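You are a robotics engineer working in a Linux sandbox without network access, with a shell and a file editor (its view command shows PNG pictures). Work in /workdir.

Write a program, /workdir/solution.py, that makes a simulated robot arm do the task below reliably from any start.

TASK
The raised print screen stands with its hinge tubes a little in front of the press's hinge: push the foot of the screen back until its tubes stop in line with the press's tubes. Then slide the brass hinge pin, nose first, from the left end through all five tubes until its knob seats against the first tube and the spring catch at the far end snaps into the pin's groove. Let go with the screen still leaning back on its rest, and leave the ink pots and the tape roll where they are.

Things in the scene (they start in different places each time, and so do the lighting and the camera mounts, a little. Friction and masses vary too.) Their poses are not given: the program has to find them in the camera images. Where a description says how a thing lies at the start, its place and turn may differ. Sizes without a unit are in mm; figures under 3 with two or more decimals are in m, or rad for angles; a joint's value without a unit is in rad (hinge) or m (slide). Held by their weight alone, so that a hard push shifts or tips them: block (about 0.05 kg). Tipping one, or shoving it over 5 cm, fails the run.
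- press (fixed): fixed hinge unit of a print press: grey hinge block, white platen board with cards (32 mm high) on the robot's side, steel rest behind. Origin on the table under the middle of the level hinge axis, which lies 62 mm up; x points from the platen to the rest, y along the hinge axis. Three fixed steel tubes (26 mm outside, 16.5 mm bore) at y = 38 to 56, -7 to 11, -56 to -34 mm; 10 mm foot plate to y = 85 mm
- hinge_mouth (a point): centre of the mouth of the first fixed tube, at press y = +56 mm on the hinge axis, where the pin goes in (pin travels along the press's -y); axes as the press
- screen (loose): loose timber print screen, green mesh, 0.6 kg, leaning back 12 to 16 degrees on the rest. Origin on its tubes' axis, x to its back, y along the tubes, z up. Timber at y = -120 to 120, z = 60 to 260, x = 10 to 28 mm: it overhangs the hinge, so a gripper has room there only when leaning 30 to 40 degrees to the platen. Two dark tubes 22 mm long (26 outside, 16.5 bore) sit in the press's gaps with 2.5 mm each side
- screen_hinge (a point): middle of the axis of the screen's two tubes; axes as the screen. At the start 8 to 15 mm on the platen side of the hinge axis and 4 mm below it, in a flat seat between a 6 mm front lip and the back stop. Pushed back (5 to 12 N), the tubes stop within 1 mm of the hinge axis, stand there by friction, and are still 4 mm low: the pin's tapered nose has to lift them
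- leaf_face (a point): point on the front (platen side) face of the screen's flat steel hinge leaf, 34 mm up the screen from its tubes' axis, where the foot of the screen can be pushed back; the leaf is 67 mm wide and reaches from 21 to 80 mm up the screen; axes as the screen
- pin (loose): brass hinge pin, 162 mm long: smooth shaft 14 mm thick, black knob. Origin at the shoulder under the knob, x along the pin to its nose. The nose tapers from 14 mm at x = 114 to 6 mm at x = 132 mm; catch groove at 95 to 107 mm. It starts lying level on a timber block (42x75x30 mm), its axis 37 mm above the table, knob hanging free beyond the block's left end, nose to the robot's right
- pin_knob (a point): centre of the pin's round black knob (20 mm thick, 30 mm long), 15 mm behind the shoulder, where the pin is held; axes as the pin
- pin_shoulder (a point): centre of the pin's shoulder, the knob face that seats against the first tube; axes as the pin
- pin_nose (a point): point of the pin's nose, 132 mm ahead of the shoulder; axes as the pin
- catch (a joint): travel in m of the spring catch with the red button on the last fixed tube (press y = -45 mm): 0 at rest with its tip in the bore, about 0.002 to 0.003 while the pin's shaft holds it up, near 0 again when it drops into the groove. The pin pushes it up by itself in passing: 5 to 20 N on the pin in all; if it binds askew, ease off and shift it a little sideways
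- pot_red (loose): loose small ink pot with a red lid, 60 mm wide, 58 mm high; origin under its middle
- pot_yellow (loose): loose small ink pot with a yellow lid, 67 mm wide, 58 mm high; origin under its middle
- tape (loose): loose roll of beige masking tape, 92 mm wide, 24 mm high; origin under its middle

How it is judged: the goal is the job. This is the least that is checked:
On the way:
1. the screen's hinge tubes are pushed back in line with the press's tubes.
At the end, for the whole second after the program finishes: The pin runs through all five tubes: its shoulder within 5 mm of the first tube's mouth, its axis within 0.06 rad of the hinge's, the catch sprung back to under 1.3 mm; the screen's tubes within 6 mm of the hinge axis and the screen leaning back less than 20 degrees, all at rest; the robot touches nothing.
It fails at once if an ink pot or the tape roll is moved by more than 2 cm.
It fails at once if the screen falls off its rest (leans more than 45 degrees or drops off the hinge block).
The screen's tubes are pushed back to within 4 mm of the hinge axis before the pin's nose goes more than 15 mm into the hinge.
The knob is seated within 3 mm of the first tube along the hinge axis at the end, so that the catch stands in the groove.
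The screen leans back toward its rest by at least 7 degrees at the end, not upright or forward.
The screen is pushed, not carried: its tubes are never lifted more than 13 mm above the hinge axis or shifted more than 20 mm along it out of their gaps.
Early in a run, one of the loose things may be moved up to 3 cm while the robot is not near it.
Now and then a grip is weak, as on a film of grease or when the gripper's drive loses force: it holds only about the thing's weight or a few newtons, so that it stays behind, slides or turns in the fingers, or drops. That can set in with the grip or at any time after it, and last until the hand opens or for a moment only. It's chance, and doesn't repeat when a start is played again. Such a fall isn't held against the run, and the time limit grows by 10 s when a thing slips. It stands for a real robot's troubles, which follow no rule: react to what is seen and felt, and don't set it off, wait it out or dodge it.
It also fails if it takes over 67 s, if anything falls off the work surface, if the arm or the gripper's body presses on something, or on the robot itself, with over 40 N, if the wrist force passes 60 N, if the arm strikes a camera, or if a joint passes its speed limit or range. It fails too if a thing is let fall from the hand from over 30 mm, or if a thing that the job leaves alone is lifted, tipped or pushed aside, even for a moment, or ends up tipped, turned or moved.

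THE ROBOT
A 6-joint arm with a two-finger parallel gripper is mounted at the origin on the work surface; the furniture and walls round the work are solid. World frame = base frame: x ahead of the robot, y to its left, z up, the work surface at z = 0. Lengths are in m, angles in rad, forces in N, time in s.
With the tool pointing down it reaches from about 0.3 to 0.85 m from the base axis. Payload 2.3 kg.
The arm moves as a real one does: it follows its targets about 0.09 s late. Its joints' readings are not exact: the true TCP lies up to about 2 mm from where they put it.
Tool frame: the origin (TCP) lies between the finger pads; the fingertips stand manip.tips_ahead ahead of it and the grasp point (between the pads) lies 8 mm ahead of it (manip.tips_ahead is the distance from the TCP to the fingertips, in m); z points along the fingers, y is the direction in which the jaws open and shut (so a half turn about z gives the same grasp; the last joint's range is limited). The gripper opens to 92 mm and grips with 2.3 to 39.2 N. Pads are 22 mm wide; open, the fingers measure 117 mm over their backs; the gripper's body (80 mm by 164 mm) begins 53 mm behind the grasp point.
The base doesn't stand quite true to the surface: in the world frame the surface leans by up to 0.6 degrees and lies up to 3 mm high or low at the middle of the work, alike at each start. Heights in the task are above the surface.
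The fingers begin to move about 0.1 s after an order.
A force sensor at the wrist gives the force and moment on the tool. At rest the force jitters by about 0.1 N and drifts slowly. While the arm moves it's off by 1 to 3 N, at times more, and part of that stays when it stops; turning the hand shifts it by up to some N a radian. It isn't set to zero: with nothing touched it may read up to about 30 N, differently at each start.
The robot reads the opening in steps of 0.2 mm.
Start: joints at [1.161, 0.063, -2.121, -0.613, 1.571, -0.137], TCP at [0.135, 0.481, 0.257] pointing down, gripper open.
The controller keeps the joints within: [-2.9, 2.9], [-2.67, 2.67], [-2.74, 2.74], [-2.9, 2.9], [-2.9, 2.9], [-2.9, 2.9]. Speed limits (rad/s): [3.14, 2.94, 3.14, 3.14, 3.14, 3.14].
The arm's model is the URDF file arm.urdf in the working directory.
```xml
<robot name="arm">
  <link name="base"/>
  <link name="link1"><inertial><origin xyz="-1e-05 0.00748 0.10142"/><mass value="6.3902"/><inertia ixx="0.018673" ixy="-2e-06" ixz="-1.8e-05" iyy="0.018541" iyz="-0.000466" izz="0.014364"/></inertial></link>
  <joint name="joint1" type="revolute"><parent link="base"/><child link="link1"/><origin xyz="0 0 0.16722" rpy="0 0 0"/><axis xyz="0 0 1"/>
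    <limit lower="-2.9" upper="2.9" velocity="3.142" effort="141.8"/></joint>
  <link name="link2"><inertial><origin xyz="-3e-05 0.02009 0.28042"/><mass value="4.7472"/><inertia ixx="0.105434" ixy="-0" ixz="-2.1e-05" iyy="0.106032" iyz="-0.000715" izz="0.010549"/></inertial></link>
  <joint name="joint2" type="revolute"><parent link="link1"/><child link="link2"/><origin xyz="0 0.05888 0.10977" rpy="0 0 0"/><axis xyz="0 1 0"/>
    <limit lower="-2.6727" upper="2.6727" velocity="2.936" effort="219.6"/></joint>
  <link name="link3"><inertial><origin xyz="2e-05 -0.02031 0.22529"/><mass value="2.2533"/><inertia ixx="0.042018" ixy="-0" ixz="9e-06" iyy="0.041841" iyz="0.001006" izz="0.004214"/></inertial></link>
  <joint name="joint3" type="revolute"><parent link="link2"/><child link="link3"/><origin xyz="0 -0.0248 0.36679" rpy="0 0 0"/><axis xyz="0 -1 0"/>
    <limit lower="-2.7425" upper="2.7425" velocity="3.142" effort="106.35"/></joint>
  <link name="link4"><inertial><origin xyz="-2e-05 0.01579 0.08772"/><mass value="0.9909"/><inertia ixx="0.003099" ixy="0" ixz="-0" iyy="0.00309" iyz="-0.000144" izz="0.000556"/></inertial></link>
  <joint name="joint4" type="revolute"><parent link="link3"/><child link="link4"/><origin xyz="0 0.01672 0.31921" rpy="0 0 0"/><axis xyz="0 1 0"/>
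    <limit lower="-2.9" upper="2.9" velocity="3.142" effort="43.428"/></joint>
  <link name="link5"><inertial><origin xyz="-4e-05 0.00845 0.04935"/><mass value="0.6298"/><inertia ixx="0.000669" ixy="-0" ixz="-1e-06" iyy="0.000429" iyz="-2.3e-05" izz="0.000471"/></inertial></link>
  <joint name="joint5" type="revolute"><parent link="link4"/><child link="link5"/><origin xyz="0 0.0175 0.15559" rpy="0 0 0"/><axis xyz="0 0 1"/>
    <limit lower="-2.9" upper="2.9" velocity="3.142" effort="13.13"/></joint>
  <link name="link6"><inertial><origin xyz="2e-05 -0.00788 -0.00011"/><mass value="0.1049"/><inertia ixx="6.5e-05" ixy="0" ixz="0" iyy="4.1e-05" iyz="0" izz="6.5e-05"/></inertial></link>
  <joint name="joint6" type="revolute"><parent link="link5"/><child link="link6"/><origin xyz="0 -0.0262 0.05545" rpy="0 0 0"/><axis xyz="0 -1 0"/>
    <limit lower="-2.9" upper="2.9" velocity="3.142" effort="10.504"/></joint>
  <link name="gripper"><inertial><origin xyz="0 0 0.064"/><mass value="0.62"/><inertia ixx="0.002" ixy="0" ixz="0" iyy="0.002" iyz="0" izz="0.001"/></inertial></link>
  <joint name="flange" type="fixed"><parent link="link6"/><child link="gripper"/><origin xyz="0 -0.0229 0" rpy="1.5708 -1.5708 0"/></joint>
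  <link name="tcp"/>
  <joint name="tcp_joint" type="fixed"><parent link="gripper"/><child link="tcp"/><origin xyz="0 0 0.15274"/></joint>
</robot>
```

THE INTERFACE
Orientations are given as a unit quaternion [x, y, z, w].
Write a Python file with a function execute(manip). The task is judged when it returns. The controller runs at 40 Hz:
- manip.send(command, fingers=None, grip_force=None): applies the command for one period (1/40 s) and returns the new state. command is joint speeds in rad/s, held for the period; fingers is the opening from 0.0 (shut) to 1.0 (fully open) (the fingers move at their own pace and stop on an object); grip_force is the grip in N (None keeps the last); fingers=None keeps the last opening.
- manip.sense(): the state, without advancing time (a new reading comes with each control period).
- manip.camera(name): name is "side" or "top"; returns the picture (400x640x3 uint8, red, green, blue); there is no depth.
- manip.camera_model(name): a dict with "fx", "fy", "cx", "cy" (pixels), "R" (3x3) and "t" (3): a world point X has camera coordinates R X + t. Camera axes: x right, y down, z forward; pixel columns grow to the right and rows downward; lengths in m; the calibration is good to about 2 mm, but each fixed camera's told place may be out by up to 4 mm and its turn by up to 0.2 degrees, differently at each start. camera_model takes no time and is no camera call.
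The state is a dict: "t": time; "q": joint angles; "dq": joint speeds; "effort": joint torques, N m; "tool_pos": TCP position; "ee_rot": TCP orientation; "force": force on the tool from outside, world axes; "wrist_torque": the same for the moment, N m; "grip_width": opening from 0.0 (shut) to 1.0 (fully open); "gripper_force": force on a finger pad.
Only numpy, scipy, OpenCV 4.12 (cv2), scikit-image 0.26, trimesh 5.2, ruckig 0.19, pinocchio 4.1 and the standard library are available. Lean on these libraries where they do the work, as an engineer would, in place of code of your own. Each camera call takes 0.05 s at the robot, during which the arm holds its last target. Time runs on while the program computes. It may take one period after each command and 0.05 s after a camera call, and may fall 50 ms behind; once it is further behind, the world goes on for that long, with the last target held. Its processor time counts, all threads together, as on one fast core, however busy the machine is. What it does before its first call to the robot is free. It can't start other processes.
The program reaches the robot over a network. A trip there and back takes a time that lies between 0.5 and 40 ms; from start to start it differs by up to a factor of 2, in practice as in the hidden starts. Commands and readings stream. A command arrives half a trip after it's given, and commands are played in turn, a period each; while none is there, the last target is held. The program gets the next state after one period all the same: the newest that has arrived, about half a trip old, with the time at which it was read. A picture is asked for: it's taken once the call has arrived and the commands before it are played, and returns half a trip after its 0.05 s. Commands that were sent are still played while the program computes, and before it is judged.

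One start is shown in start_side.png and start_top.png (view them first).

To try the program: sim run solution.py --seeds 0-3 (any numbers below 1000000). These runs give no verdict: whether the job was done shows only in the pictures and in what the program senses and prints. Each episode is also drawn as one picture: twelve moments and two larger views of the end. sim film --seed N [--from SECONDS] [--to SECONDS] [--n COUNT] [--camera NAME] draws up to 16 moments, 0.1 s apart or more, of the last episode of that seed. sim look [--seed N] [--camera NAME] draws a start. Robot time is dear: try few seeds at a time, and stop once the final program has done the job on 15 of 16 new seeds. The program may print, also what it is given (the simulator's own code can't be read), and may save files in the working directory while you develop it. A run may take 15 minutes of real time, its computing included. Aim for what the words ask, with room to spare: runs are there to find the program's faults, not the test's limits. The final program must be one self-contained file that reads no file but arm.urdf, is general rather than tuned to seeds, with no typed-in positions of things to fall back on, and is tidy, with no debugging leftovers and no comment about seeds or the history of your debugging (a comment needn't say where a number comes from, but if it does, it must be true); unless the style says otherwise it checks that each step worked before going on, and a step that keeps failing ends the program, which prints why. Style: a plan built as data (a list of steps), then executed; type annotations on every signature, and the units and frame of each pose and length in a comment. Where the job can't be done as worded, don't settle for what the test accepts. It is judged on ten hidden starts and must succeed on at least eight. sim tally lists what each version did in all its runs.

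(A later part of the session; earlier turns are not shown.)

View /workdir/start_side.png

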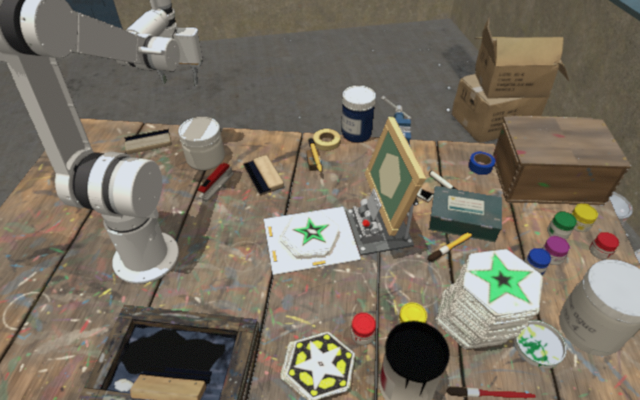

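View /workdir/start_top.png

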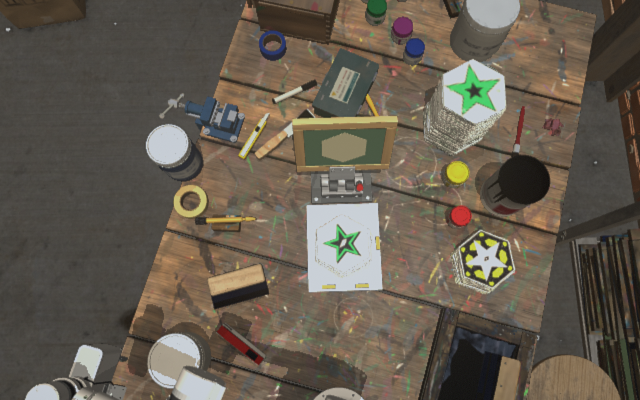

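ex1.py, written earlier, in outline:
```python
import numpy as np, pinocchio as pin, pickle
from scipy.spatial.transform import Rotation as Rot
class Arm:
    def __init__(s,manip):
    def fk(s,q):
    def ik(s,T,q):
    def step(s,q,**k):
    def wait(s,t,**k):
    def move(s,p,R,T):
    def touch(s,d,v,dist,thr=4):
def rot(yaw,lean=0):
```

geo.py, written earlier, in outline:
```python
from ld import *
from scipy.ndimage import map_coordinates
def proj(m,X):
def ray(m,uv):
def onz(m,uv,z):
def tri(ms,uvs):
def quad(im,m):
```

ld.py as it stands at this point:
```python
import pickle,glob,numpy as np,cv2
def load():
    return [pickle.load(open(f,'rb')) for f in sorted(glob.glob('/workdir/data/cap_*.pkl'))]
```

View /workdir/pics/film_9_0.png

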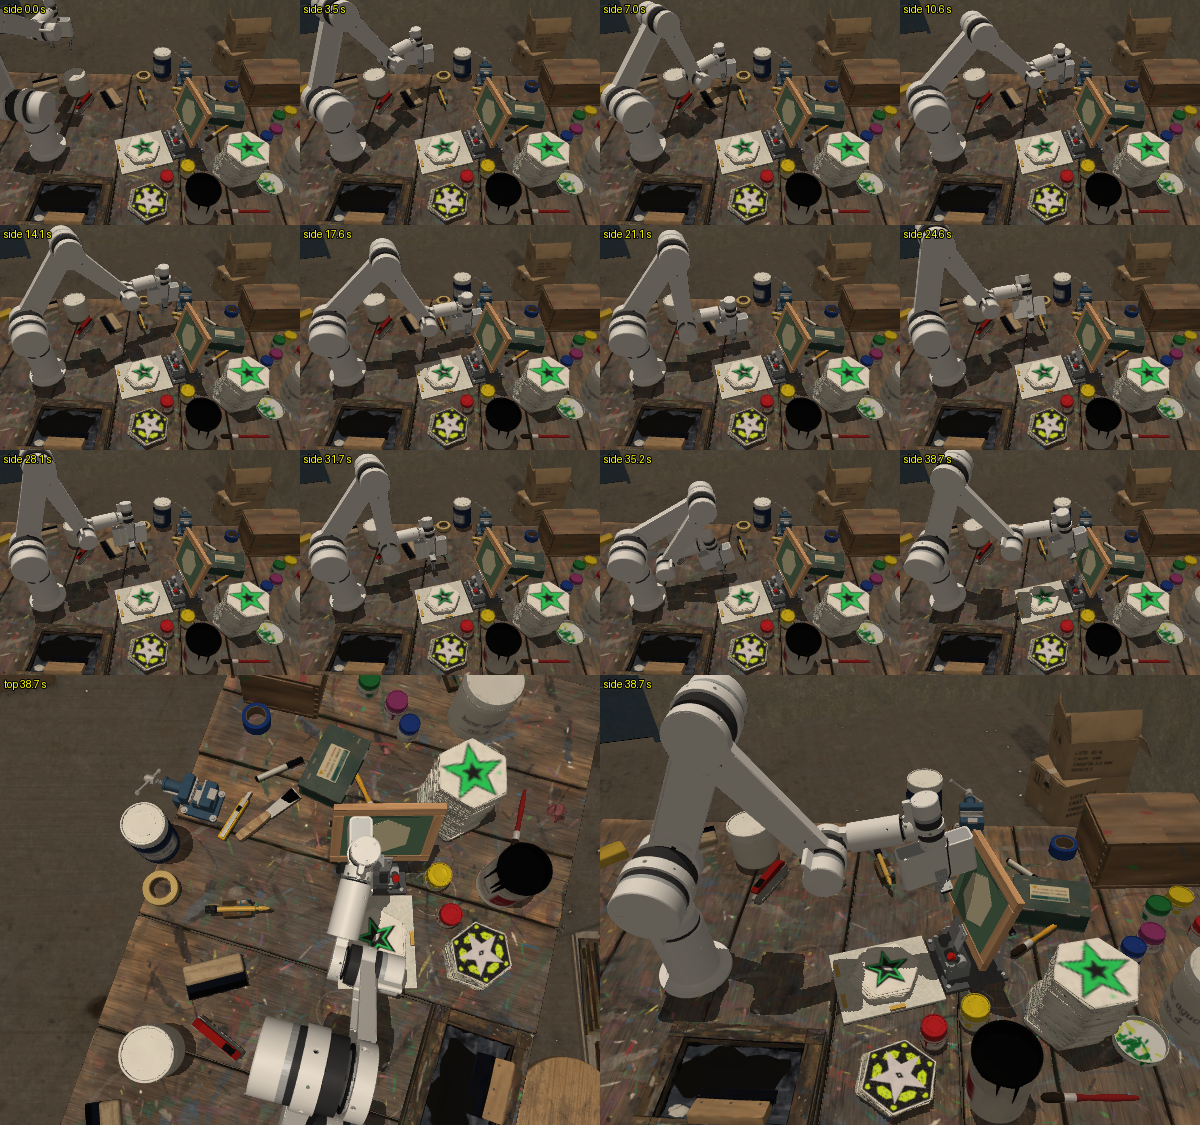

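```bash
cd /workdir; sim film --seed 0 --from 17 --to 38.6 --n 4 --camera side; sim film --seed 0 --from 17 --to 38.6 --n 4 --camera top; cat > k.py <<'E'
from ex1 import *
class M:
    def sense(s): return {'q':np.array([1.161, 0.063, -2.121, -0.613, 1.571, -0.137])}
a=Arm(M())
def R(yaw,al,be,spin): return Rot.from_euler('z',yaw,True).as_matrix()@Rot.from_euler('y',-al,True).as_matrix()@rot(0,np.radians(be))@Rot.from_euler('z',spin,True).as_matrix()
q0=a.ik(pin.SE3(rot(0),np.array([.5,.1,.2])),a.q)
for x in(.49,.52,.62):
  for y in (-.15,0.02):
    for al,be,sp,dy,z in[(15,0,90,0,.11),(22,0,90,0,.11),(25,20,90,.1,.075),(20,20,90,.1,.075),(0,30,0,.14,.07)]:
        q=a.ik(pin.SE3(R(-5,al,be,sp),np.array([x,y+dy,z])),q0); a.fk(q); print(x,y,al,be,q,a.d.oMi[4].translation)
for x,y,yaw in[(.43,.25,20),(.43,.25,-25),(.43,.38,0),(.53,.38,-25)]:
    print(x,y,yaw,a.ik(pin.SE3(R(yaw,0,30,0),np.array([x,y,.05])),q0))
E
python3 k.py
```

```text
picture: /workdir/pics/part_0_0.png
picture: /workdir/pics/part_1_0.png
0.49 -0.15 15 0 [-0.4692  0.6384 -2.3996 -1.7109  1.6674 -0.3701] [ 0.2474 -0.0685  0.254 ]
0.49 -0.15 22 0 [-0.4893  0.7621 -2.4347 -1.9821  1.7179 -0.3755] [ 0.2319 -0.0659  0.2236]
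0.49 -0.15 25 20 [-0.1027  1.0455 -2.4043 -2.3204  1.2283 -0.0149] [0.2246 0.0279 0.1567]
0.49 -0.15 20 20 [-0.1022  0.9451 -2.4131 -2.1415  1.2269 -0.0149] [0.2327 0.0272 0.18  ]
0.49 -0.15 0 30 [ 0.0444  0.6388 -2.2714 -1.2638  1.0522 -1.419 ] [0.2893 0.0637 0.2608]
0.49 0.02 15 0 [-0.1003  0.6479 -2.4684 -1.8072  1.5742 -0.0126] [0.2334 0.0276 0.2503]
0.49 0.02 22 0 [-0.1011  0.7955 -2.4963 -2.105   1.576  -0.0128] [0.2182 0.0289 0.2181]
0.49 0.02 25 20 [ 0.2906  0.8952 -2.3542 -1.9565  1.0878  0.3872] [0.2267 0.1208 0.189 ]
0.49 0.02 20 20 [ 0.2786  0.8067 -2.3458 -1.7804  1.1215  0.3825] [0.2373 0.1207 0.2116]
0.49 0.02 0 30 [ 0.3597  0.6009 -2.0641 -0.8496  1.103  -1.0653] [0.3133 0.1721 0.2959]
0.52 -0.15 15 0 [-0.4412  0.6561 -2.3065 -1.638   1.6606 -0.3428] [ 0.2754 -0.0739  0.2535]
0.52 -0.15 22 0 [-0.4587  0.7641 -2.3433 -1.8966  1.7072 -0.3466] [ 0.2598 -0.0717  0.2228]
0.52 -0.15 25 20 [-0.0958  1.015  -2.3187 -2.202   1.2253 -0.0082] [0.2543 0.0266 0.1572]
0.52 -0.15 20 20 [-0.0955  0.9245 -2.3237 -2.0292  1.2245 -0.0082] [0.2625 0.0259 0.1805]
0.52 -0.15 0 30 [ 0.0419  0.6667 -2.1732 -1.1949  1.052  -1.4219] [0.3193 0.0642 0.2605]
0.52 0.02 15 0 [-0.0939  0.6565 -2.3725 -1.72    1.5725 -0.0064] [0.2634 0.0262 0.2503]
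0.52 0.02 22 0 [-0.0942  0.783  -2.4031 -1.9992  1.5734 -0.0064] [0.2482 0.0276 0.2181]
0.52 0.02 25 20 [ 0.2728  0.8952 -2.2659 -1.8771  1.0928  0.3679] [0.2559 0.1244 0.1872]
0.52 0.02 20 20 [ 0.262   0.8156 -2.2558 -1.7072  1.1248  0.3644] [0.2664 0.124  0.21  ]
0.52 0.02 0 30 [ 0.3417  0.6442 -1.9722 -0.81    1.0988 -1.0849] [0.3413 0.1753 0.2941]
0.62 -0.15 15 0 [-0.3675  0.7515 -1.9792 -1.412   1.6424 -0.2711] [ 0.3709 -0.0884  0.2523]
0.62 -0.15 22 0 [-0.379   0.8235 -2.0218 -1.6437  1.6787 -0.2716] [ 0.3554 -0.0868  0.221 ]
0.62 -0.15 25 20 [-0.0781  1.0014 -2.0081 -1.8721  1.2179  0.0088] [0.3538 0.0233 0.1583]
0.62 -0.15 20 20 [-0.0784  0.9363 -2.004  -1.7155  1.2187  0.0089] [0.3621 0.0225 0.1817]
0.62 -0.15 0 30 [ 0.0353  0.789  -1.8247 -0.9725  1.0515 -1.4295] [0.419  0.0656 0.2597]
0.62 0.02 15 0 [-0.0772  0.7373 -2.0393 -1.4676  1.5682  0.0097] [0.3634 0.0228 0.2503]
0.62 0.02 22 0 [-0.0768  0.8182 -2.0777 -1.7091  1.5669  0.0097] [0.3482 0.0242 0.2181]
0.62 0.02 25 20 [ 0.2262  0.944  -1.9505 -1.6332  1.1065  0.3178] [0.3542 0.1336 0.1826]
0.62 0.02 20 20 [ 0.2182  0.8865 -1.9354 -1.4778  1.1342  0.3171] [0.3644 0.1328 0.2058]
0.62 0.02 0 30 [ 0.2923  0.8025 -1.6332 -0.6542  1.0878 -1.1392] [0.4362 0.1843 0.2889]
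0.43 0.25 20 [ 0.5866  0.6803 -2.2067 -1.1812  1.0633 -1.2983]
0.43 0.25 -25 [ 0.5082  0.6059 -1.9403 -0.5378  1.2734 -0.5596]
0.43 0.38 0 [ 0.7352  0.7313 -1.7342 -0.5253  1.1909 -0.7638]
0.53 0.38 -25 [ 0.5966  0.9072 -1.2794 -0.1555  1.3117 -0.4769]
```

View /workdir/pics/part_0_0.png

View /workdir/pics/part_1_0.png

```bash
cd /workdir; python3 -c "import matplotlib; print(matplotlib.__version__)"; ls data
```

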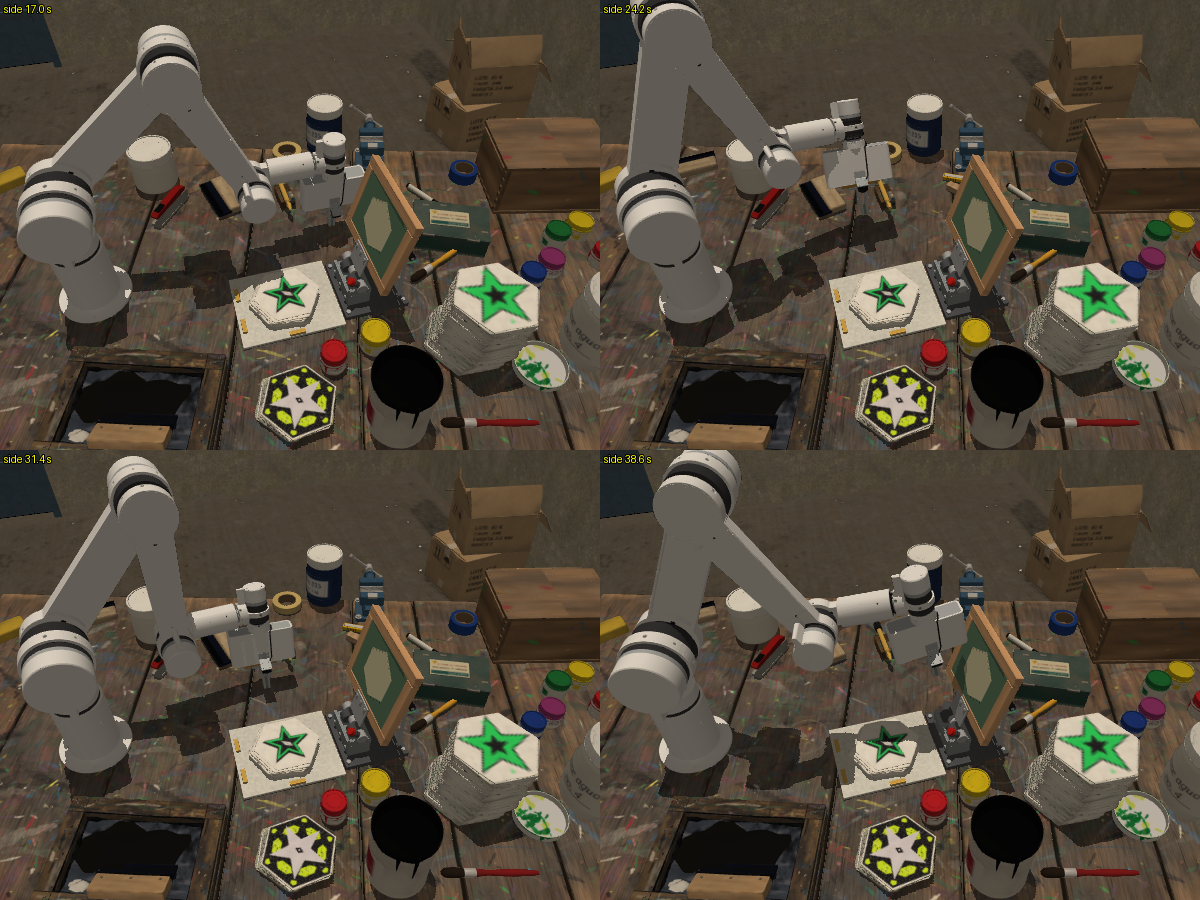

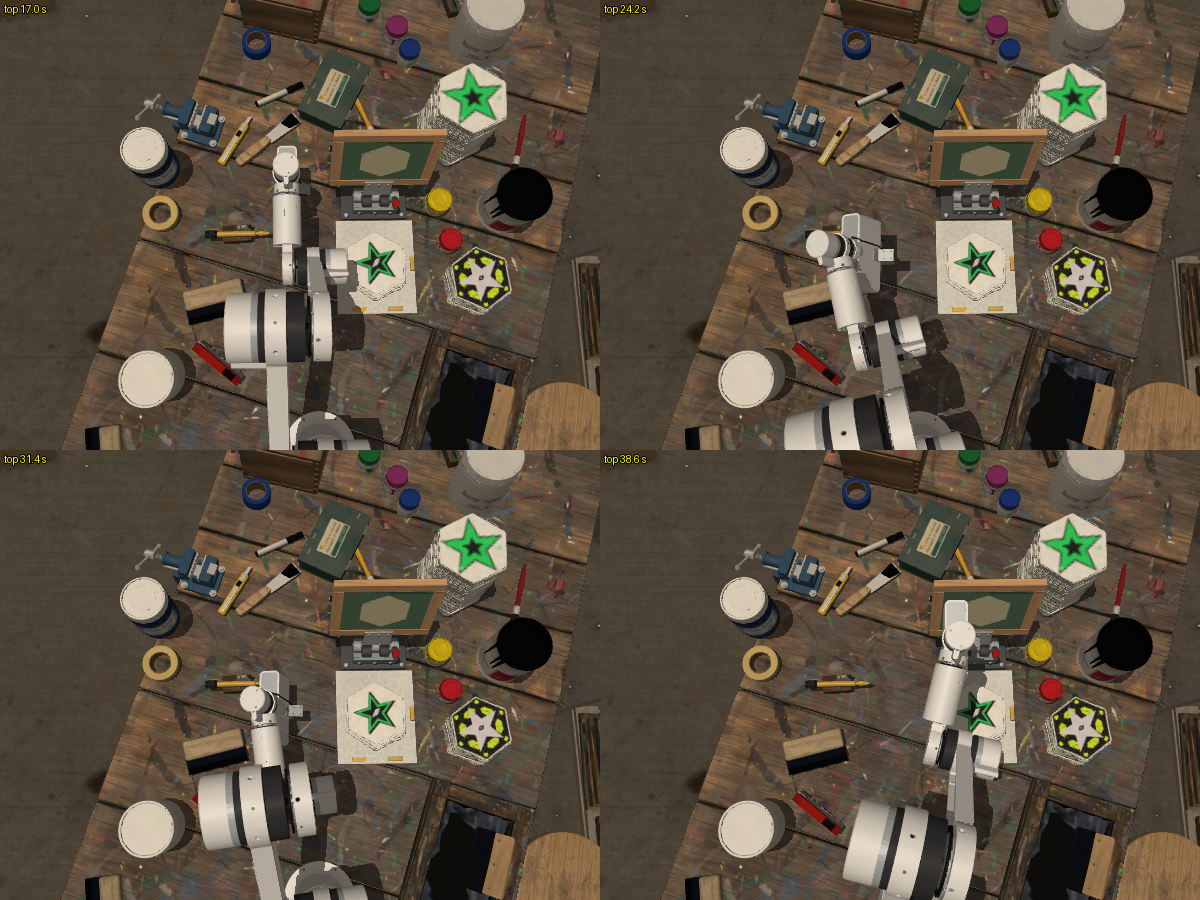

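```text
cap_1799216572.301.pkl
cap_1799216572.412.pkl
cap_1799216572.435.pkl
cap_1799216572.488.pkl
cap_1799216598.864.pkl
cap_1799216598.878.pkl
cap_1799216599.011.pkl
cap_1799216601.529.pkl
poses.pk
Traceback (most recent call last):
  File "<string>", line 1, in <module>
    import matplotlib; print(matplotlib.__version__)
    ^^^^^^^^^^^^^^^^^
ModuleNotFoundError: No module named 'matplotlib'
```

```bash
cd /workdir; cat > col.py <<'E'
from geo import *
D=load(); rows=[]
for d in D:
    r=[]
    for c,sl in(('top',np.s_[130:250,160:400]),('side',np.s_[115:235,270:400])):
        im=np.mean(d[c],0).astype(np.float32)
        g=im.reshape(-1,3).mean(0); print(c,g,np.median(im.reshape(-1,3),0),end=' ')
        im=im/g*100
        R,G,B=im[sl].transpose(2,0,1)
        f1=np.minimum(R,G)-B; f2=f1/(G+B+40)*250
        r+=[np.clip(f1*2+30,0,255),np.clip(f2*2+30,0,255)]
    print(); rows.append(np.hstack(r))
cv2.imwrite('/tmp/a.png',cv2.resize(np.vstack(rows),None,fx=2,fy=2,interpolation=cv2.INTER_NEAREST))
E
python3 col.py
```

View /tmp/a.png

```text
top [117.4093 107.4836  91.8029] [106.      97.3333  83.3333] side [121.7375 113.2055 100.7524] [118.6667 109.      95.3333] 
top [112.9939 103.36    89.9021] [100.6667  93.      81.3333] side [120.822  111.2211  98.8152] [117.6667 107.3333  94.3333] 
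top [108.867   98.9716  83.3558] [98.3333 89.3333 75.3333] side [116.7751 108.5437  96.3318] [113.3333 105.3333  92.6667] 
top [112.1139 100.888   82.4071] [101.      91.3333  74.6667] side [123.0409 111.0123  95.0961] [119.3333 104.6667  87.6667] 
top [114.279  104.8111  90.9569] [95.     90.3333 82.6667] side [114.9872 104.959   92.532 ] [108.      98.      87.6667] 
top [106.0647  98.4866  87.8782] [96.     88.3333 78.    ] side [120.9575 112.6844 103.6292] [119.6667 109.6667  98.6667] 
top [114.9599 106.6164  92.5797] [101.6667  94.      83.3333] side [118.7192 110.5394  98.6933] [113.     104.3333  93.6667] 
top [103.6079  95.9402  83.9461] [90.3333 85.     76.    ] side [118.197  110.9965  99.6553] [111. 106.  97.] 
[ WARN:0@0.723] global loadsave.cpp:1063 imwrite_ Unsupported depth image for selected encoder is fallbacked to CV_8U.
```

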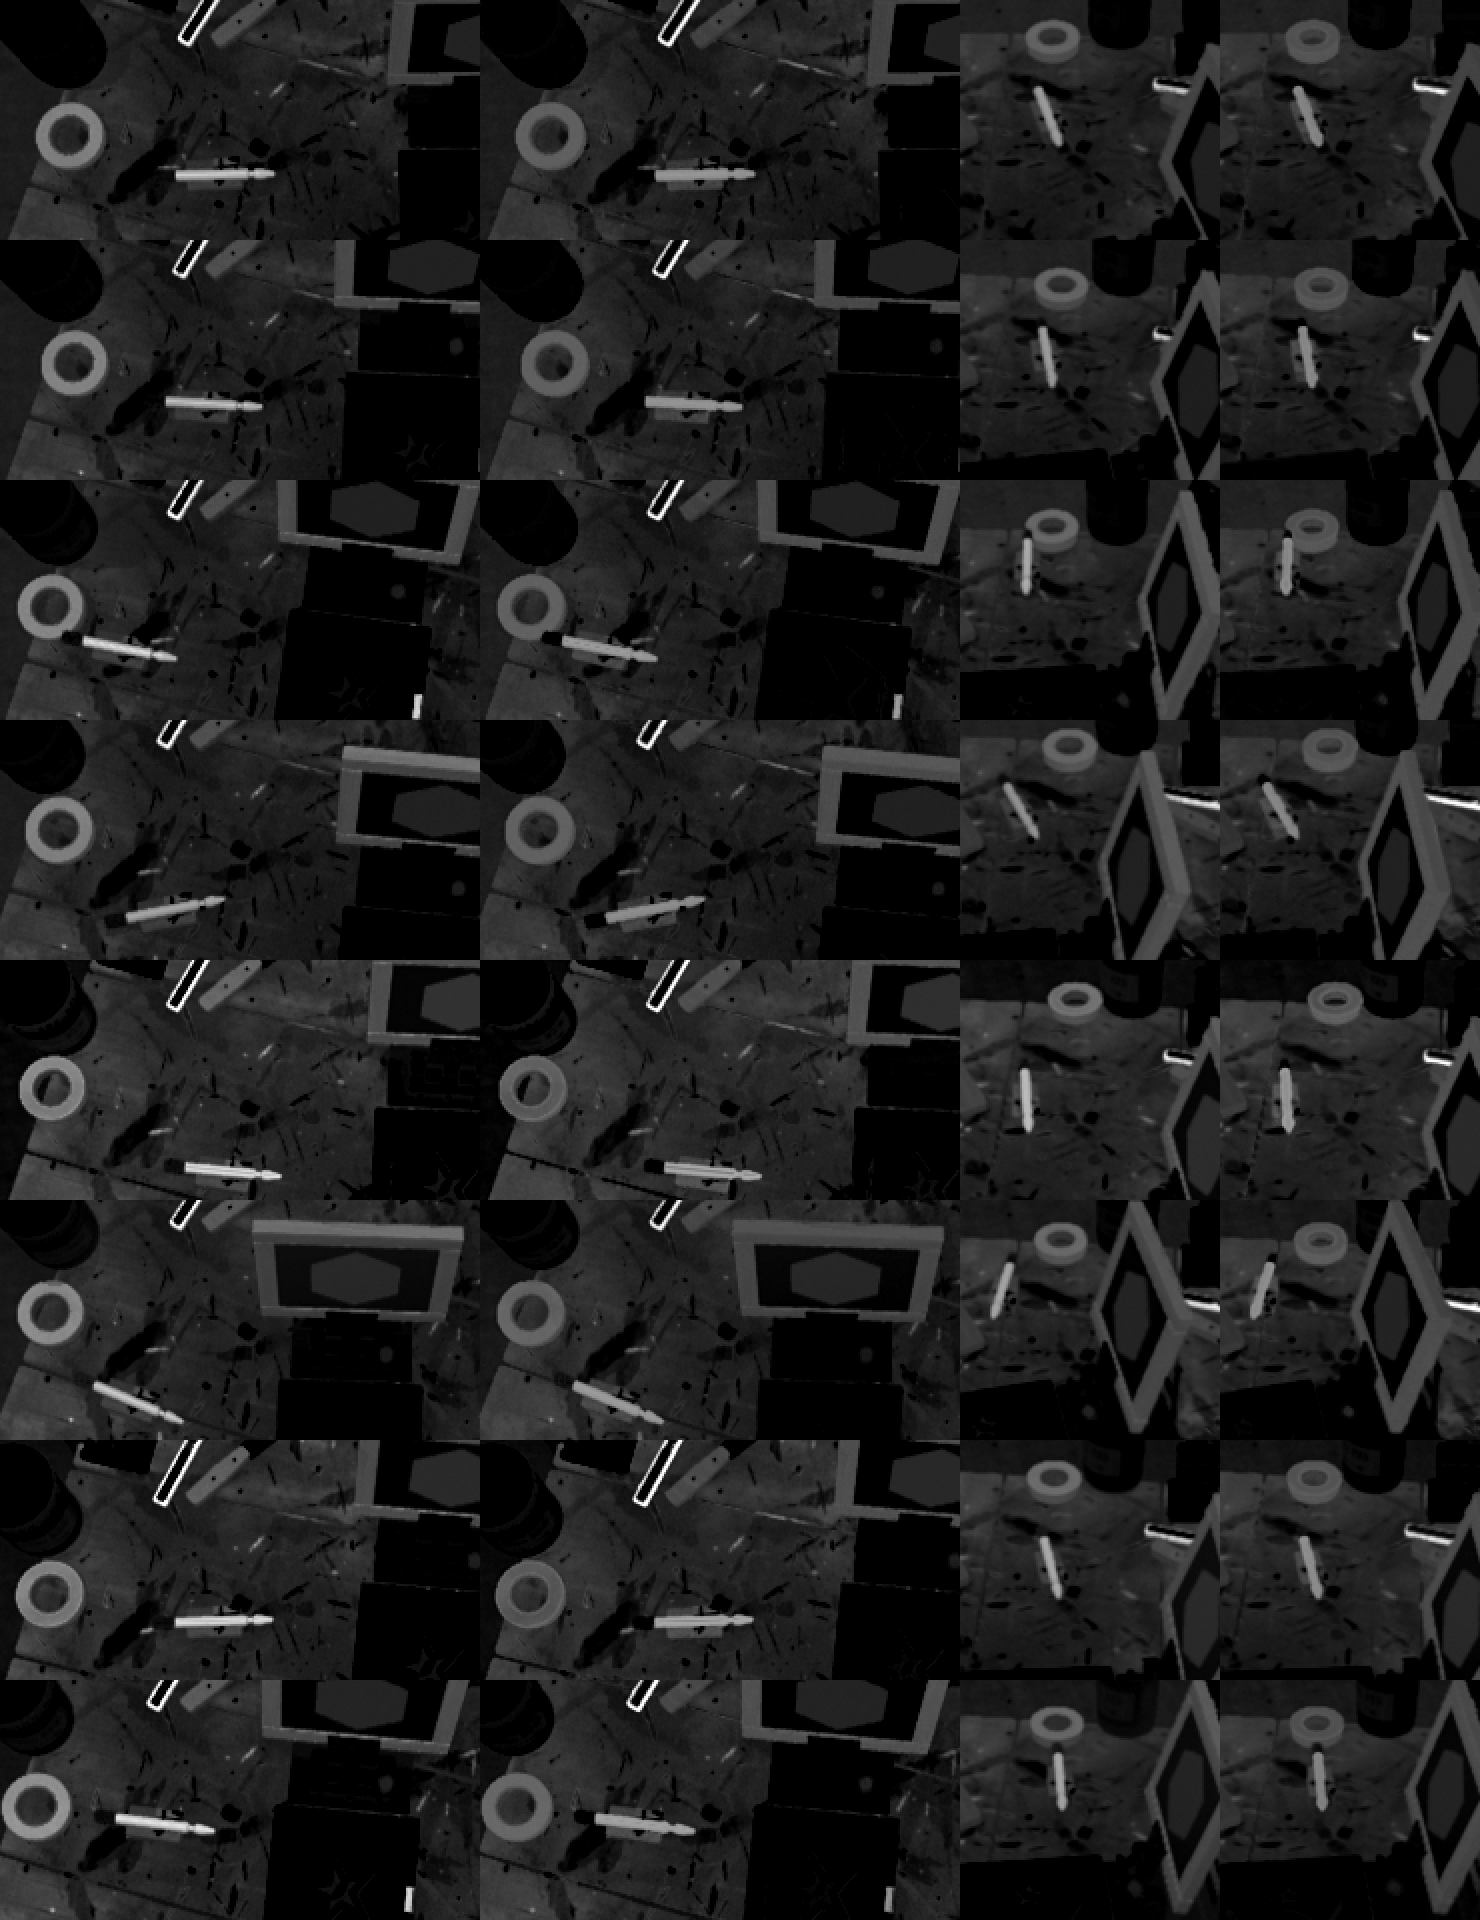

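```bash
cd /workdir; cat > p1_head.py <<'E'
"""Hinge a print screen: push its foot back, thread the hinge pin, and drive the pin home.

The gripper's body is too wide to pass the screen's timber with the pin in hand, so the pin goes
in in two stages: held by its knob for about half its length, then pushed by the shut fingertips.

Units: m, rad, s, N, and px for pictures. Frames:
  world  the robot's base frame.
  press  origin on the table under the middle of the hinge axis; x from the platen to the rest,
         y along the axis to the left, z up. The pin travels along -y.
  tool   origin at the TCP; z along the fingers, y the way the jaws open.
"""
from __future__ import annotations

from dataclasses import dataclass, replace
from itertools import product
from typing import Any, Callable

import cv2
import numpy as np
import pinocchio as pino
from pinocchio import SE3
from scipy.ndimage import map_coordinates
from scipy.optimize import least_squares
from scipy.special import expit

Array = np.ndarray
X, Y, Z = np.eye(3)

# Work surface in the world frame, measured by touch: z = SURFACE @ (1, x, y), m.
SURFACE = np.array([0.0000, 0.0005, -0.0068])

# Press, m, press frame.
HINGE_HEIGHT = 0.062
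MOUTH_Y = 0.056                                  # the far end of the hinge is at -MOUTH_Y
PLATEN_CENTRE = np.array([-0.170, 0.0, 0.008])   # of its top face
PLATEN_HALF = np.array([0.120, 0.100, 0.0])
BUTTON = np.array([-0.0251, -0.0443, 0.0893])    # middle of the catch's red button, at rest
TIMBER_EDGE_Y = 0.1225                           # the screen's left edge, with its sideways play
TUBE_RADIUS = 0.013
SCREEN_TUBES_Y = (0.0245, -0.0205)

# Pin, m, along its axis from the shoulder to the nose.
PIN_LENGTH = 0.132
KNOB_LENGTH = 0.030
KNOB_WIDTH = 0.020
PIN_REST_HEIGHT = 0.037                          # of its axis over the table, on the block
# Convex pieces of the brass shaft, each as rings of (station, radius).
PIN_PIECES = (((0.0, 0.007), (0.095, 0.007)),
              ((0.090, 0.0047), (0.112, 0.0047)),
              ((0.107, 0.007), (0.114, 0.007), (PIN_LENGTH, 0.003)))


class StepFailed(Exception):
    """A step did not do what it should; the message says why."""


def unit(vector: Array) -> Array:
    return vector / np.linalg.norm(vector)


def surface_z(point: Array) -> float:
    """Height (m, world) of the work surface under a world point (m)."""
    return float(SURFACE @ (1.0, point[0], point[1]))


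def on_surface(x: float, y: float, yaw: float) -> SE3:
    """World pose of a frame that stands on the surface at (x, y) m, turned by yaw (rad)."""
    tilt = pino.exp3(np.array([SURFACE[2], -SURFACE[1], 0.0]))
    return SE3(tilt @ pino.exp3(yaw * Z), np.array([x, y, surface_z(np.array([x, y]))]))


def place(frame: SE3, points: Array) -> Array:
    """Points (..., 3; m) given in a frame, expressed in that frame's parent."""
    return np.asarray(points) @ frame.rotation.T + frame.translation


E
cat > p2_vision.py <<'E'
# ---------------------------------------------------------------------------------- vision

@dataclass(frozen=True)
class View:
    """A picture with the pinhole model of the camera that took it."""
    focal: Array      # px
    centre: Array     # px
    pose: SE3         # world in the camera's frame, m
    rgb: Array        # float picture, 0 to 255

    def project(self, points: Array) -> Array:
        """Pixels (..., 2) of world points (..., 3; m)."""
        local = place(self.pose, points)
        return self.focal * local[..., :2] / local[..., 2:] + self.centre

    def lift(self, pixels: Array, z: float | Array) -> Array:
        """World points (m) at world height z (m) that are seen at the pixels."""
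        eye = self.pose.inverse()
        flat = (pixels - self.centre) / self.focal
        rays = np.concatenate([flat, np.ones_like(flat[..., :1])], -1) @ eye.rotation.T
        return eye.translation + rays * ((z - eye.translation[2]) / rays[..., 2])[..., None]

    def brass(self) -> Array:
        """How yellow each pixel is, whatever the light: about 0 for the table, 1 for the pin."""
        red, green, blue = (plane * (100.0 / plane.mean()) for plane in cv2.split(self.rgb))
        return 3.6 * (np.minimum(red, green) - blue) / (green + blue + 40.0)


@dataclass(frozen=True)
class Pin:
    """Pose of the pin, world frame."""
    shoulder: Array   # m
    axis: Array       # unit vector toward the nose

    def at(self, station: float) -> Array:
        """World point (m) on the axis, `station` m ahead of the shoulder."""
        return self.shoulder + station * self.axis

    def moved(self, motion: SE3) -> Pin:
        return Pin(place(motion, self.shoulder), motion.rotation @ self.axis)


def sample(picture: Array, pixels: Array) -> Array:
    """Interpolated values of a one-channel picture at pixels (..., 2)."""
    return map_coordinates(picture, [pixels[..., 1], pixels[..., 0]], order=1, mode="nearest")


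def platen_corners(press: SE3) -> Array:
    """Corners (m, world) of the platen's top face, anticlockwise."""
    signs = np.array([[-1, -1, 0], [1, -1, 0], [1, 1, 0], [-1, 1, 0]])
    return place(press, PLATEN_CENTRE + signs * PLATEN_HALF)


def rough_press(view: View) -> Array:
    """Press (x m, y m, yaw rad; world) from the white patch that has the platen's size."""
    palest = view.rgb.min(axis=2)
    white = (palest > 0.68 * np.percentile(palest, 99)).astype(np.uint8)
    white = cv2.morphologyEx(white, cv2.MORPH_OPEN, np.ones((3, 3), np.uint8))
    for contour in cv2.findContours(white, cv2.RETR_EXTERNAL, cv2.CHAIN_APPROX_NONE)[0]:
        outline = view.lift(contour[:, 0], PLATEN_CENTRE[2])[:, :2].astype(np.float32)
        centre, size, degrees = cv2.minAreaRect(outline)
        sized = np.allclose(sorted(size, reverse=True), 2 * PLATEN_HALF[:2], atol=0.02)
        if sized and cv2.contourArea(outline) > 0.85 * size[0] * size[1]:
            yaw = np.radians(degrees + (0 if size[0] > size[1] else 90))
            yaw = (yaw + np.pi / 2) % np.pi - np.pi / 2
            return np.append(centre - PLATEN_CENTRE[0] * np.array([np.cos(yaw), np.sin(yaw)]), yaw)
    raise StepFailed("the press's platen is not in sight")


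def platen_edges(view: View, press: SE3) -> Array:
    """Pixels (4 edges, n, 2) on the platen's outline, sought near where `press` puts it."""
    corners = view.project(platen_corners(press))
    sides = np.roll(corners, -1, axis=0) - corners
    outward = sides[:, ::-1] * (-1, 1) / np.linalg.norm(sides, axis=1, keepdims=True)
    starts = corners[:, None] + np.linspace(0.1, 0.9, 24)[:, None] * sides[:, None]
    steps = np.arange(-6.0, 6.01, 0.25)
    lines = starts[:, :, None] + steps[:, None] * outward[:, None, None]
    fall = -np.gradient(sample(view.rgb.min(axis=2), lines), axis=2)
    near = np.abs(steps - steps[fall.mean(axis=1).argmax(axis=1)][:, None, None]) < 2.5
    weight = np.clip(fall - 0.3 * (fall * near).max(axis=2, keepdims=True), 1e-6, None) * near
    return starts + (weight @ steps / weight.sum(axis=2))[..., None] * outward[:, None]


def button_pixel(view: View, press: SE3) -> Array:
    """Middle (px) of the catch's red button."""
    reach = np.arange(-9, 10)
    pixels = np.stack(np.meshgrid(reach, reach), -1) + np.round(view.project(place(press, BUTTON)))
    redness = sample(view.rgb[..., 0] - view.rgb[..., 1:].max(axis=2), pixels)
    if redness.max() < 60:
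        raise StepFailed("the catch's red button is not in sight")
    weight = np.clip(redness / redness.max() - 0.3, 0.0, 0.3)
    return np.tensordot(weight, pixels, 2) / weight.sum()


def fit_press(views: list[View]) -> tuple[SE3, list[SE3]]:
    """World pose of the press, and camera poses trimmed so that both views agree on it."""
    guess = rough_press(views[0])
    edges = [platen_edges(view, on_surface(*guess)) for view in views]
    buttons = [button_pixel(view, on_surface(*guess)) for view in views]
    spread = np.repeat([0.002, np.radians(0.1)], 3)   # of a camera's told place (m) and turn (rad)

    def trimmed(params: Array) -> list[View]:
        return [replace(view, pose=pino.exp6(trim * spread) * view.pose)
                for view, trim in zip(views, params[3:].reshape(-1, 6))]

    def residuals(params: Array) -> Array:
        press, parts = on_surface(*params[:3]), [params[3:]]
        for view, edge, button in zip(trimmed(params), edges, buttons):
            corners = view.project(platen_corners(press))
            sides = np.roll(corners, -1, axis=0) - corners
            normals = sides[:, ::-1] * (-1, 1) / np.linalg.norm(sides, axis=1, keepdims=True)
            parts.append(np.einsum("enk,ek->en", edge - corners[:, None], normals).ravel() / 0.5)
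            parts.append((view.project(place(press, BUTTON)) - button) / 0.15)
        return np.concatenate(parts)

    fit = least_squares(residuals, np.append(guess, np.zeros(6 * len(views))), method="lm")
    if np.sqrt(np.mean(fit.fun ** 2)) > 1.5:
        raise StepFailed("the two cameras do not agree on the press")
    return on_surface(*fit.x[:3]), [view.pose for view in trimmed(fit.x)]


TURN = np.linspace(0.0, 2 * np.pi, 24, endpoint=False)
CIRCLE = np.column_stack([np.cos(TURN), np.sin(TURN)])


def outside_pin(view: View, pin: Pin, pixels: Array) -> Array:
    """Signed distance (px) of pixels (n, 2) from the outline of the brass shaft."""
    across = unit(np.cross(pin.axis, Z))
    ring = CIRCLE @ np.array([across, np.cross(pin.axis, across)])
    along = unit(view.project(pin.at(PIN_LENGTH)) - view.project(pin.shoulder))
    normals = CIRCLE @ np.array([along, along[::-1] * (-1, 1)])
    heights = pixels @ normals.T
    distances = []
    for piece in PIN_PIECES:
        rim = view.project(np.vstack([pin.at(station) + radius * ring for station, radius in piece]))
        distances.append((heights - (rim @ normals.T).max(axis=0)).max(axis=1))
    return np.min(distances, axis=0)


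def fit_pin(views: list[View], brass: list[Array], guess: Pin, trust: float) -> tuple[Pin, float]:
    """Fit the shaft's outline to both views. Returns the pin and its misfit in the top view.

    `trust` (m) is how far the heights of the guess's ends are expected to be out.
    """
    across = unit(np.cross(guess.axis, Z))
    sway = np.array([across, np.cross(guess.axis, across)])
    patches = []
    for view, picture in zip(views, brass):
        ends = view.project(np.array([guess.shoulder, guess.at(PIN_LENGTH)]))
        low, high = np.floor(ends.min(axis=0)) - 8, ends.max(axis=0) + 8
        pixels = np.mgrid[low[0]:high[0], low[1]:high[1]].reshape(2, -1).T
        distance = outside_pin(view, guess, pixels)
        pixels, seen = pixels[distance < 3.0], sample(picture, pixels[distance < 3.0])
        level = max(np.percentile(seen, 85), 0.5)
        patches.append((view, pixels, np.clip((seen / level - 0.25) / 0.65, 0.0, 1.0)))

    def posed(params: Array) -> Pin:   # params in mm: the shoulder's shift, then the nose's sway
        return Pin(guess.shoulder + 1e-3 * params[:3],
                   unit(PIN_LENGTH * guess.axis + 1e-3 * params[3:] @ sway))

    def residuals(params: Array) -> Array:
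        pin = posed(params)
        parts = [expit(-outside_pin(view, pin, pixels) / 0.35) - seen for view, pixels, seen in patches]
        rise = [pin.at(station)[2] - guess.at(station)[2] for station in (0.0, PIN_LENGTH)]
        return np.concatenate(parts + [0.3 * np.array(rise) / trust])

    fit = least_squares(residuals, np.zeros(5), loss="soft_l1", f_scale=0.3, x_scale=3.0,
                        ftol=1e-4, max_nfev=15)
    return posed(fit.x), float(np.sqrt(np.mean(fit.fun[:len(patches[0][1])] ** 2)))


def brass_bars(view: View, brass: Array) -> list[Array]:
    """End pixels (2, 2) of every yellow bar that is about as thick and long as the pin's shaft."""
    mask = cv2.morphologyEx((brass > 0.68).astype(np.uint8), cv2.MORPH_CLOSE, np.ones((3, 3), np.uint8))
    bars = []
    for contour in cv2.findContours(mask, cv2.RETR_EXTERNAL, cv2.CHAIN_APPROX_NONE)[0]:
        centre, size, degrees = cv2.minAreaRect(contour)
        turn = np.radians(degrees + (0 if size[0] > size[1] else 90))
        half = (max(size) + 0.5) / 2 * np.array([np.cos(turn), np.sin(turn)])
        ends = np.array([centre - half, centre + half])
        length = np.linalg.norm(np.subtract(*view.lift(ends, PIN_REST_HEIGHT)))
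        if 0.6 < length / PIN_LENGTH < 1.2 and 0.006 < length * min(size) / (max(size) + 0.5) < 0.024:
            bars.append(ends)
    return bars


def raise_bar(views: list[View], side_brass: Array, ends: Array) -> tuple[Array, float]:
    """World ends (2, 3; m) of a bar of the top view that best match the side view, and the match."""
    heights = np.array(list(product(np.arange(0.004, 0.11, 0.003), repeat=2)))
    tries = views[0].lift(np.broadcast_to(ends, (len(heights), 2, 2)), heights)
    spans = tries[:, 1] - tries[:, 0]

    def yellow(shares: Array) -> Array:
        points = tries[:, :1] + shares[:, None] * spans[:, None]
        return np.clip(sample(side_brass, views[1].project(points)), 0.0, 0.9).mean(axis=1)

    match = (yellow(np.linspace(0.0, 1.0, 12)) - 0.4 * yellow(np.array([-0.1, -0.06, 1.06, 1.1]))
             - 10.0 * np.abs(np.linalg.norm(spans, axis=1) - PIN_LENGTH))
    return tries[match.argmax()], float(match.max())


def find_pin(views: list[View], on_block: bool) -> Pin:
    """The pin, wherever it is in the open; `on_block` if it is known to lie level on its block."""
    brass = [view.brass() for view in views]
    fits = []
    for bar in brass_bars(views[0], brass[0]):
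        if on_block:
            ends = views[0].lift(bar, PIN_REST_HEIGHT)
            ends = views[0].lift(bar, PIN_REST_HEIGHT + np.array([surface_z(end) for end in ends]))
        else:
            ends, match = raise_bar(views, brass[1], bar)
            if match < 0.3:
                continue
        if abs(np.linalg.norm(ends[1] - ends[0]) - PIN_LENGTH) > 0.012:
            continue
        for back, front in (ends, ends[::-1]):
            fits.append(fit_pin(views, brass, Pin(back, unit(front - back)), 0.0003 if on_block else 0.01))
    if not fits or min(misfit for _, misfit in fits) > 0.2:
        raise StepFailed("the pin is not in sight")
    return min(fits, key=lambda fit: fit[1])[0]


E
cat > tv.py <<'E'
import time,sys,types
from ld import *
np.set_printoptions(precision=2,suppress=True,linewidth=170)
exec(open('p1_head.py').read()+open('p2_vision.py').read())
def mk(d,c):
    m=d[c+'_m']; return View(np.array([m['fx'],m['fy']]),np.array([m['cx'],m['cy']]),SE3(m['R'],m['t']),d[c][0].astype(np.float32))
_f=fit_pin
def fit_pin(*a):
    r=_f(*a); print('   fit %.3f'%r[1],end=''); return r
_l=least_squares
def least_squares(*a,**k):
    r=_l(*a,**k)
    if k.get('method')=='lm':
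        print('rms %.2f'%np.sqrt(np.mean(r.fun**2)),'trim',r.fun[:12],'\n  edges',(r.fun[12:108].reshape(4,24).mean(1)*.5),r.fun[108:110]*.15,r.fun[110:206].reshape(4,24).mean(1)*.5,r.fun[206:]*.15)
    return r
if __name__=='__main__':
  for d in load():
    v=[mk(d,'top'),mk(d,'side')]; t=time.process_time()
    P,poses=fit_press(v); t1=time.process_time(); v=[replace(a,pose=p) for a,p in zip(v,poses)]
    a=find_pin(v,True); t2=time.process_time(); b=find_pin(v,False); t3=time.process_time()
    print('\n ',P.translation*1e3,'pin',a.shoulder*1e3,'free-block: shoulder',(b.shoulder-a.shoulder)*1e3,'nose',(b.at(.132)-a.at(.132))*1e3,'t',np.diff([t,t1,t2,t3]))
E
OMP_NUM_THREADS=1 python3 tv.py
```

```text
rms 0.49 trim [-0.28 -0.42  1.38  0.39 -0.91  0.1  -0.61  0.08 -0.55  0.98 -1.11  0.4 ] 
  edges [-0.16 -0.05 -0.13 -0.01] [-0.04  0.1 ] [ 0.08 -0.03  0.17 -0.03] [ 0.02 -0.14]
   fit 0.192   fit 0.103   fit 0.489   fit 0.468   fit 0.187   fit 0.102
  [ 609.43 -148.54    1.31] pin [518.07 254.75  35.65] free-block: shoulder [-0.32 -0.12  1.63] nose [ 0.19 -0.1  -1.03] t [0.15 0.49 0.18]
rms 0.38 trim [-0.27  0.23  0.87 -0.32 -0.51 -0.39  0.12  0.11 -0.25  0.48  0.    0.74] 
  edges [-0.09 -0.03 -0.09 -0.  ] [0.   0.05] [-0.01  0.01  0.08  0.01] [-0.01 -0.17]
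   fit 0.101   fit 0.184   fit 0.494   fit 0.480   fit 0.101   fit 0.181
  [612.4  -90.19   0.92] pin [525.13 261.63  35.52] free-block: shoulder [-0.03  0.05  0.37] nose [ 0.24  0.03 -1.6 ] t [0.14 0.44 0.17]
rms 0.52 trim [-1.02 -0.25  0.34  0.3  -1.47  0.38 -0.11 -0.2  -1.7   2.49 -0.7   0.05] 
  edges [-0.12 -0.01 -0.05  0.03] [-0.13  0.06] [ 0.23 -0.04  0.32 -0.02] [-0.02 -0.1 ]
   fit 0.103   fit 0.179   fit 0.103   fit 0.176
  [607.34 -20.96   0.45] pin [531.73 371.81  34.87] free-block: shoulder [-0.26 -0.34  1.54] nose [-0.11 -0.38  0.21] t [0.14 0.13 0.18]
rms 0.54 trim [-1.99  0.76  1.5  -0.83 -2.65  0.09  0.87  0.5  -2.16  1.29  0.08  0.79] 
  edges [-0.11 -0.07 -0.08 -0.03] [-0.01  0.05] [ 0.17 -0.04  0.28  0.01] [-0.13 -0.17]
   fit 0.198   fit 0.114   fit 0.491   fit 0.487   fit 0.199   fit 0.112
  [ 517.99 -105.31    0.98] pin [464.81 292.35  35.01] free-block: shoulder [ 0.35  0.77 -2.52] nose [ 0.39  0.78 -2.33] t [0.13 0.42 0.19]
rms 0.50 trim [-0.94  0.18  1.51  0.07 -1.78  0.48  0.   -0.7  -2.03  2.09 -0.58  0.1 ] 
  edges [-0.18  0.   -0.1  -0.02] [-0.15 -0.04] [0.12 0.07 0.21 0.06] [ 0.02 -0.15]
   fit 0.130   fit 0.208   fit 0.130   fit 0.201
  [ 596.02 -142.22    1.27] pin [473.87 228.96  35.86] free-block: shoulder [-0.31 -0.35  2.1 ] nose [-0.03 -0.38  0.04] t [0.12 0.18 0.18]
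rms 0.46 trim [-0.99  0.23  0.42 -0.17 -1.24 -0.35  0.39 -0.37 -1.68  2.32  0.11  0.84] 
  edges [-0.06  0.02 -0.05  0.01] [ 0.01 -0.01] [0.2  0.05 0.28 0.  ] [ 0.06 -0.13]
   fit 0.106   fit 0.188   fit 0.485   fit 0.477   fit 0.105   fit 0.188
  [543.56  -7.25   0.32] pin [477.26 344.95  34.76] free-block: shoulder [ 0.19  0.48 -0.95] nose [ 0.2   0.47 -1.54] t [0.13 0.37 0.17]
rms 0.45 trim [-1.2   0.67  1.74 -0.43 -1.89  0.58  0.51 -0.06 -1.7   1.36 -0.12  0.07] 
  edges [-0.13  0.01 -0.08 -0.04] [-0.07 -0.12] [ 0.13 -0.04  0.2   0.01] [-0.13 -0.11]
   fit 0.205   fit 0.133   fit 0.199   fit 0.133
  [ 607.92 -133.61    1.21] pin [531.9  230.81  35.79] free-block: shoulder [-0.36 -0.65  1.88] nose [-0.41 -0.65  1.82] t [0.13 0.17 0.17]
rms 0.40 trim [-0.98 -0.4   1.01  0.67 -1.33 -0.01 -0.37  0.04 -1.43  1.36 -0.66  0.36] 
  edges [-0.11  0.02 -0.07 -0.01] [-0.04 -0.05] [0.16 0.   0.2  0.01] [-0.   -0.04]
   fit 0.116   fit 0.198   fit 0.115   fit 0.192
  [610.49 -22.96   0.46] pin [549.22 295.22  35.38] free-block: shoulder [-0.26 -0.32  1.37] nose [-0.18 -0.33  0.74] t [0.13 0.15 0.15]
```

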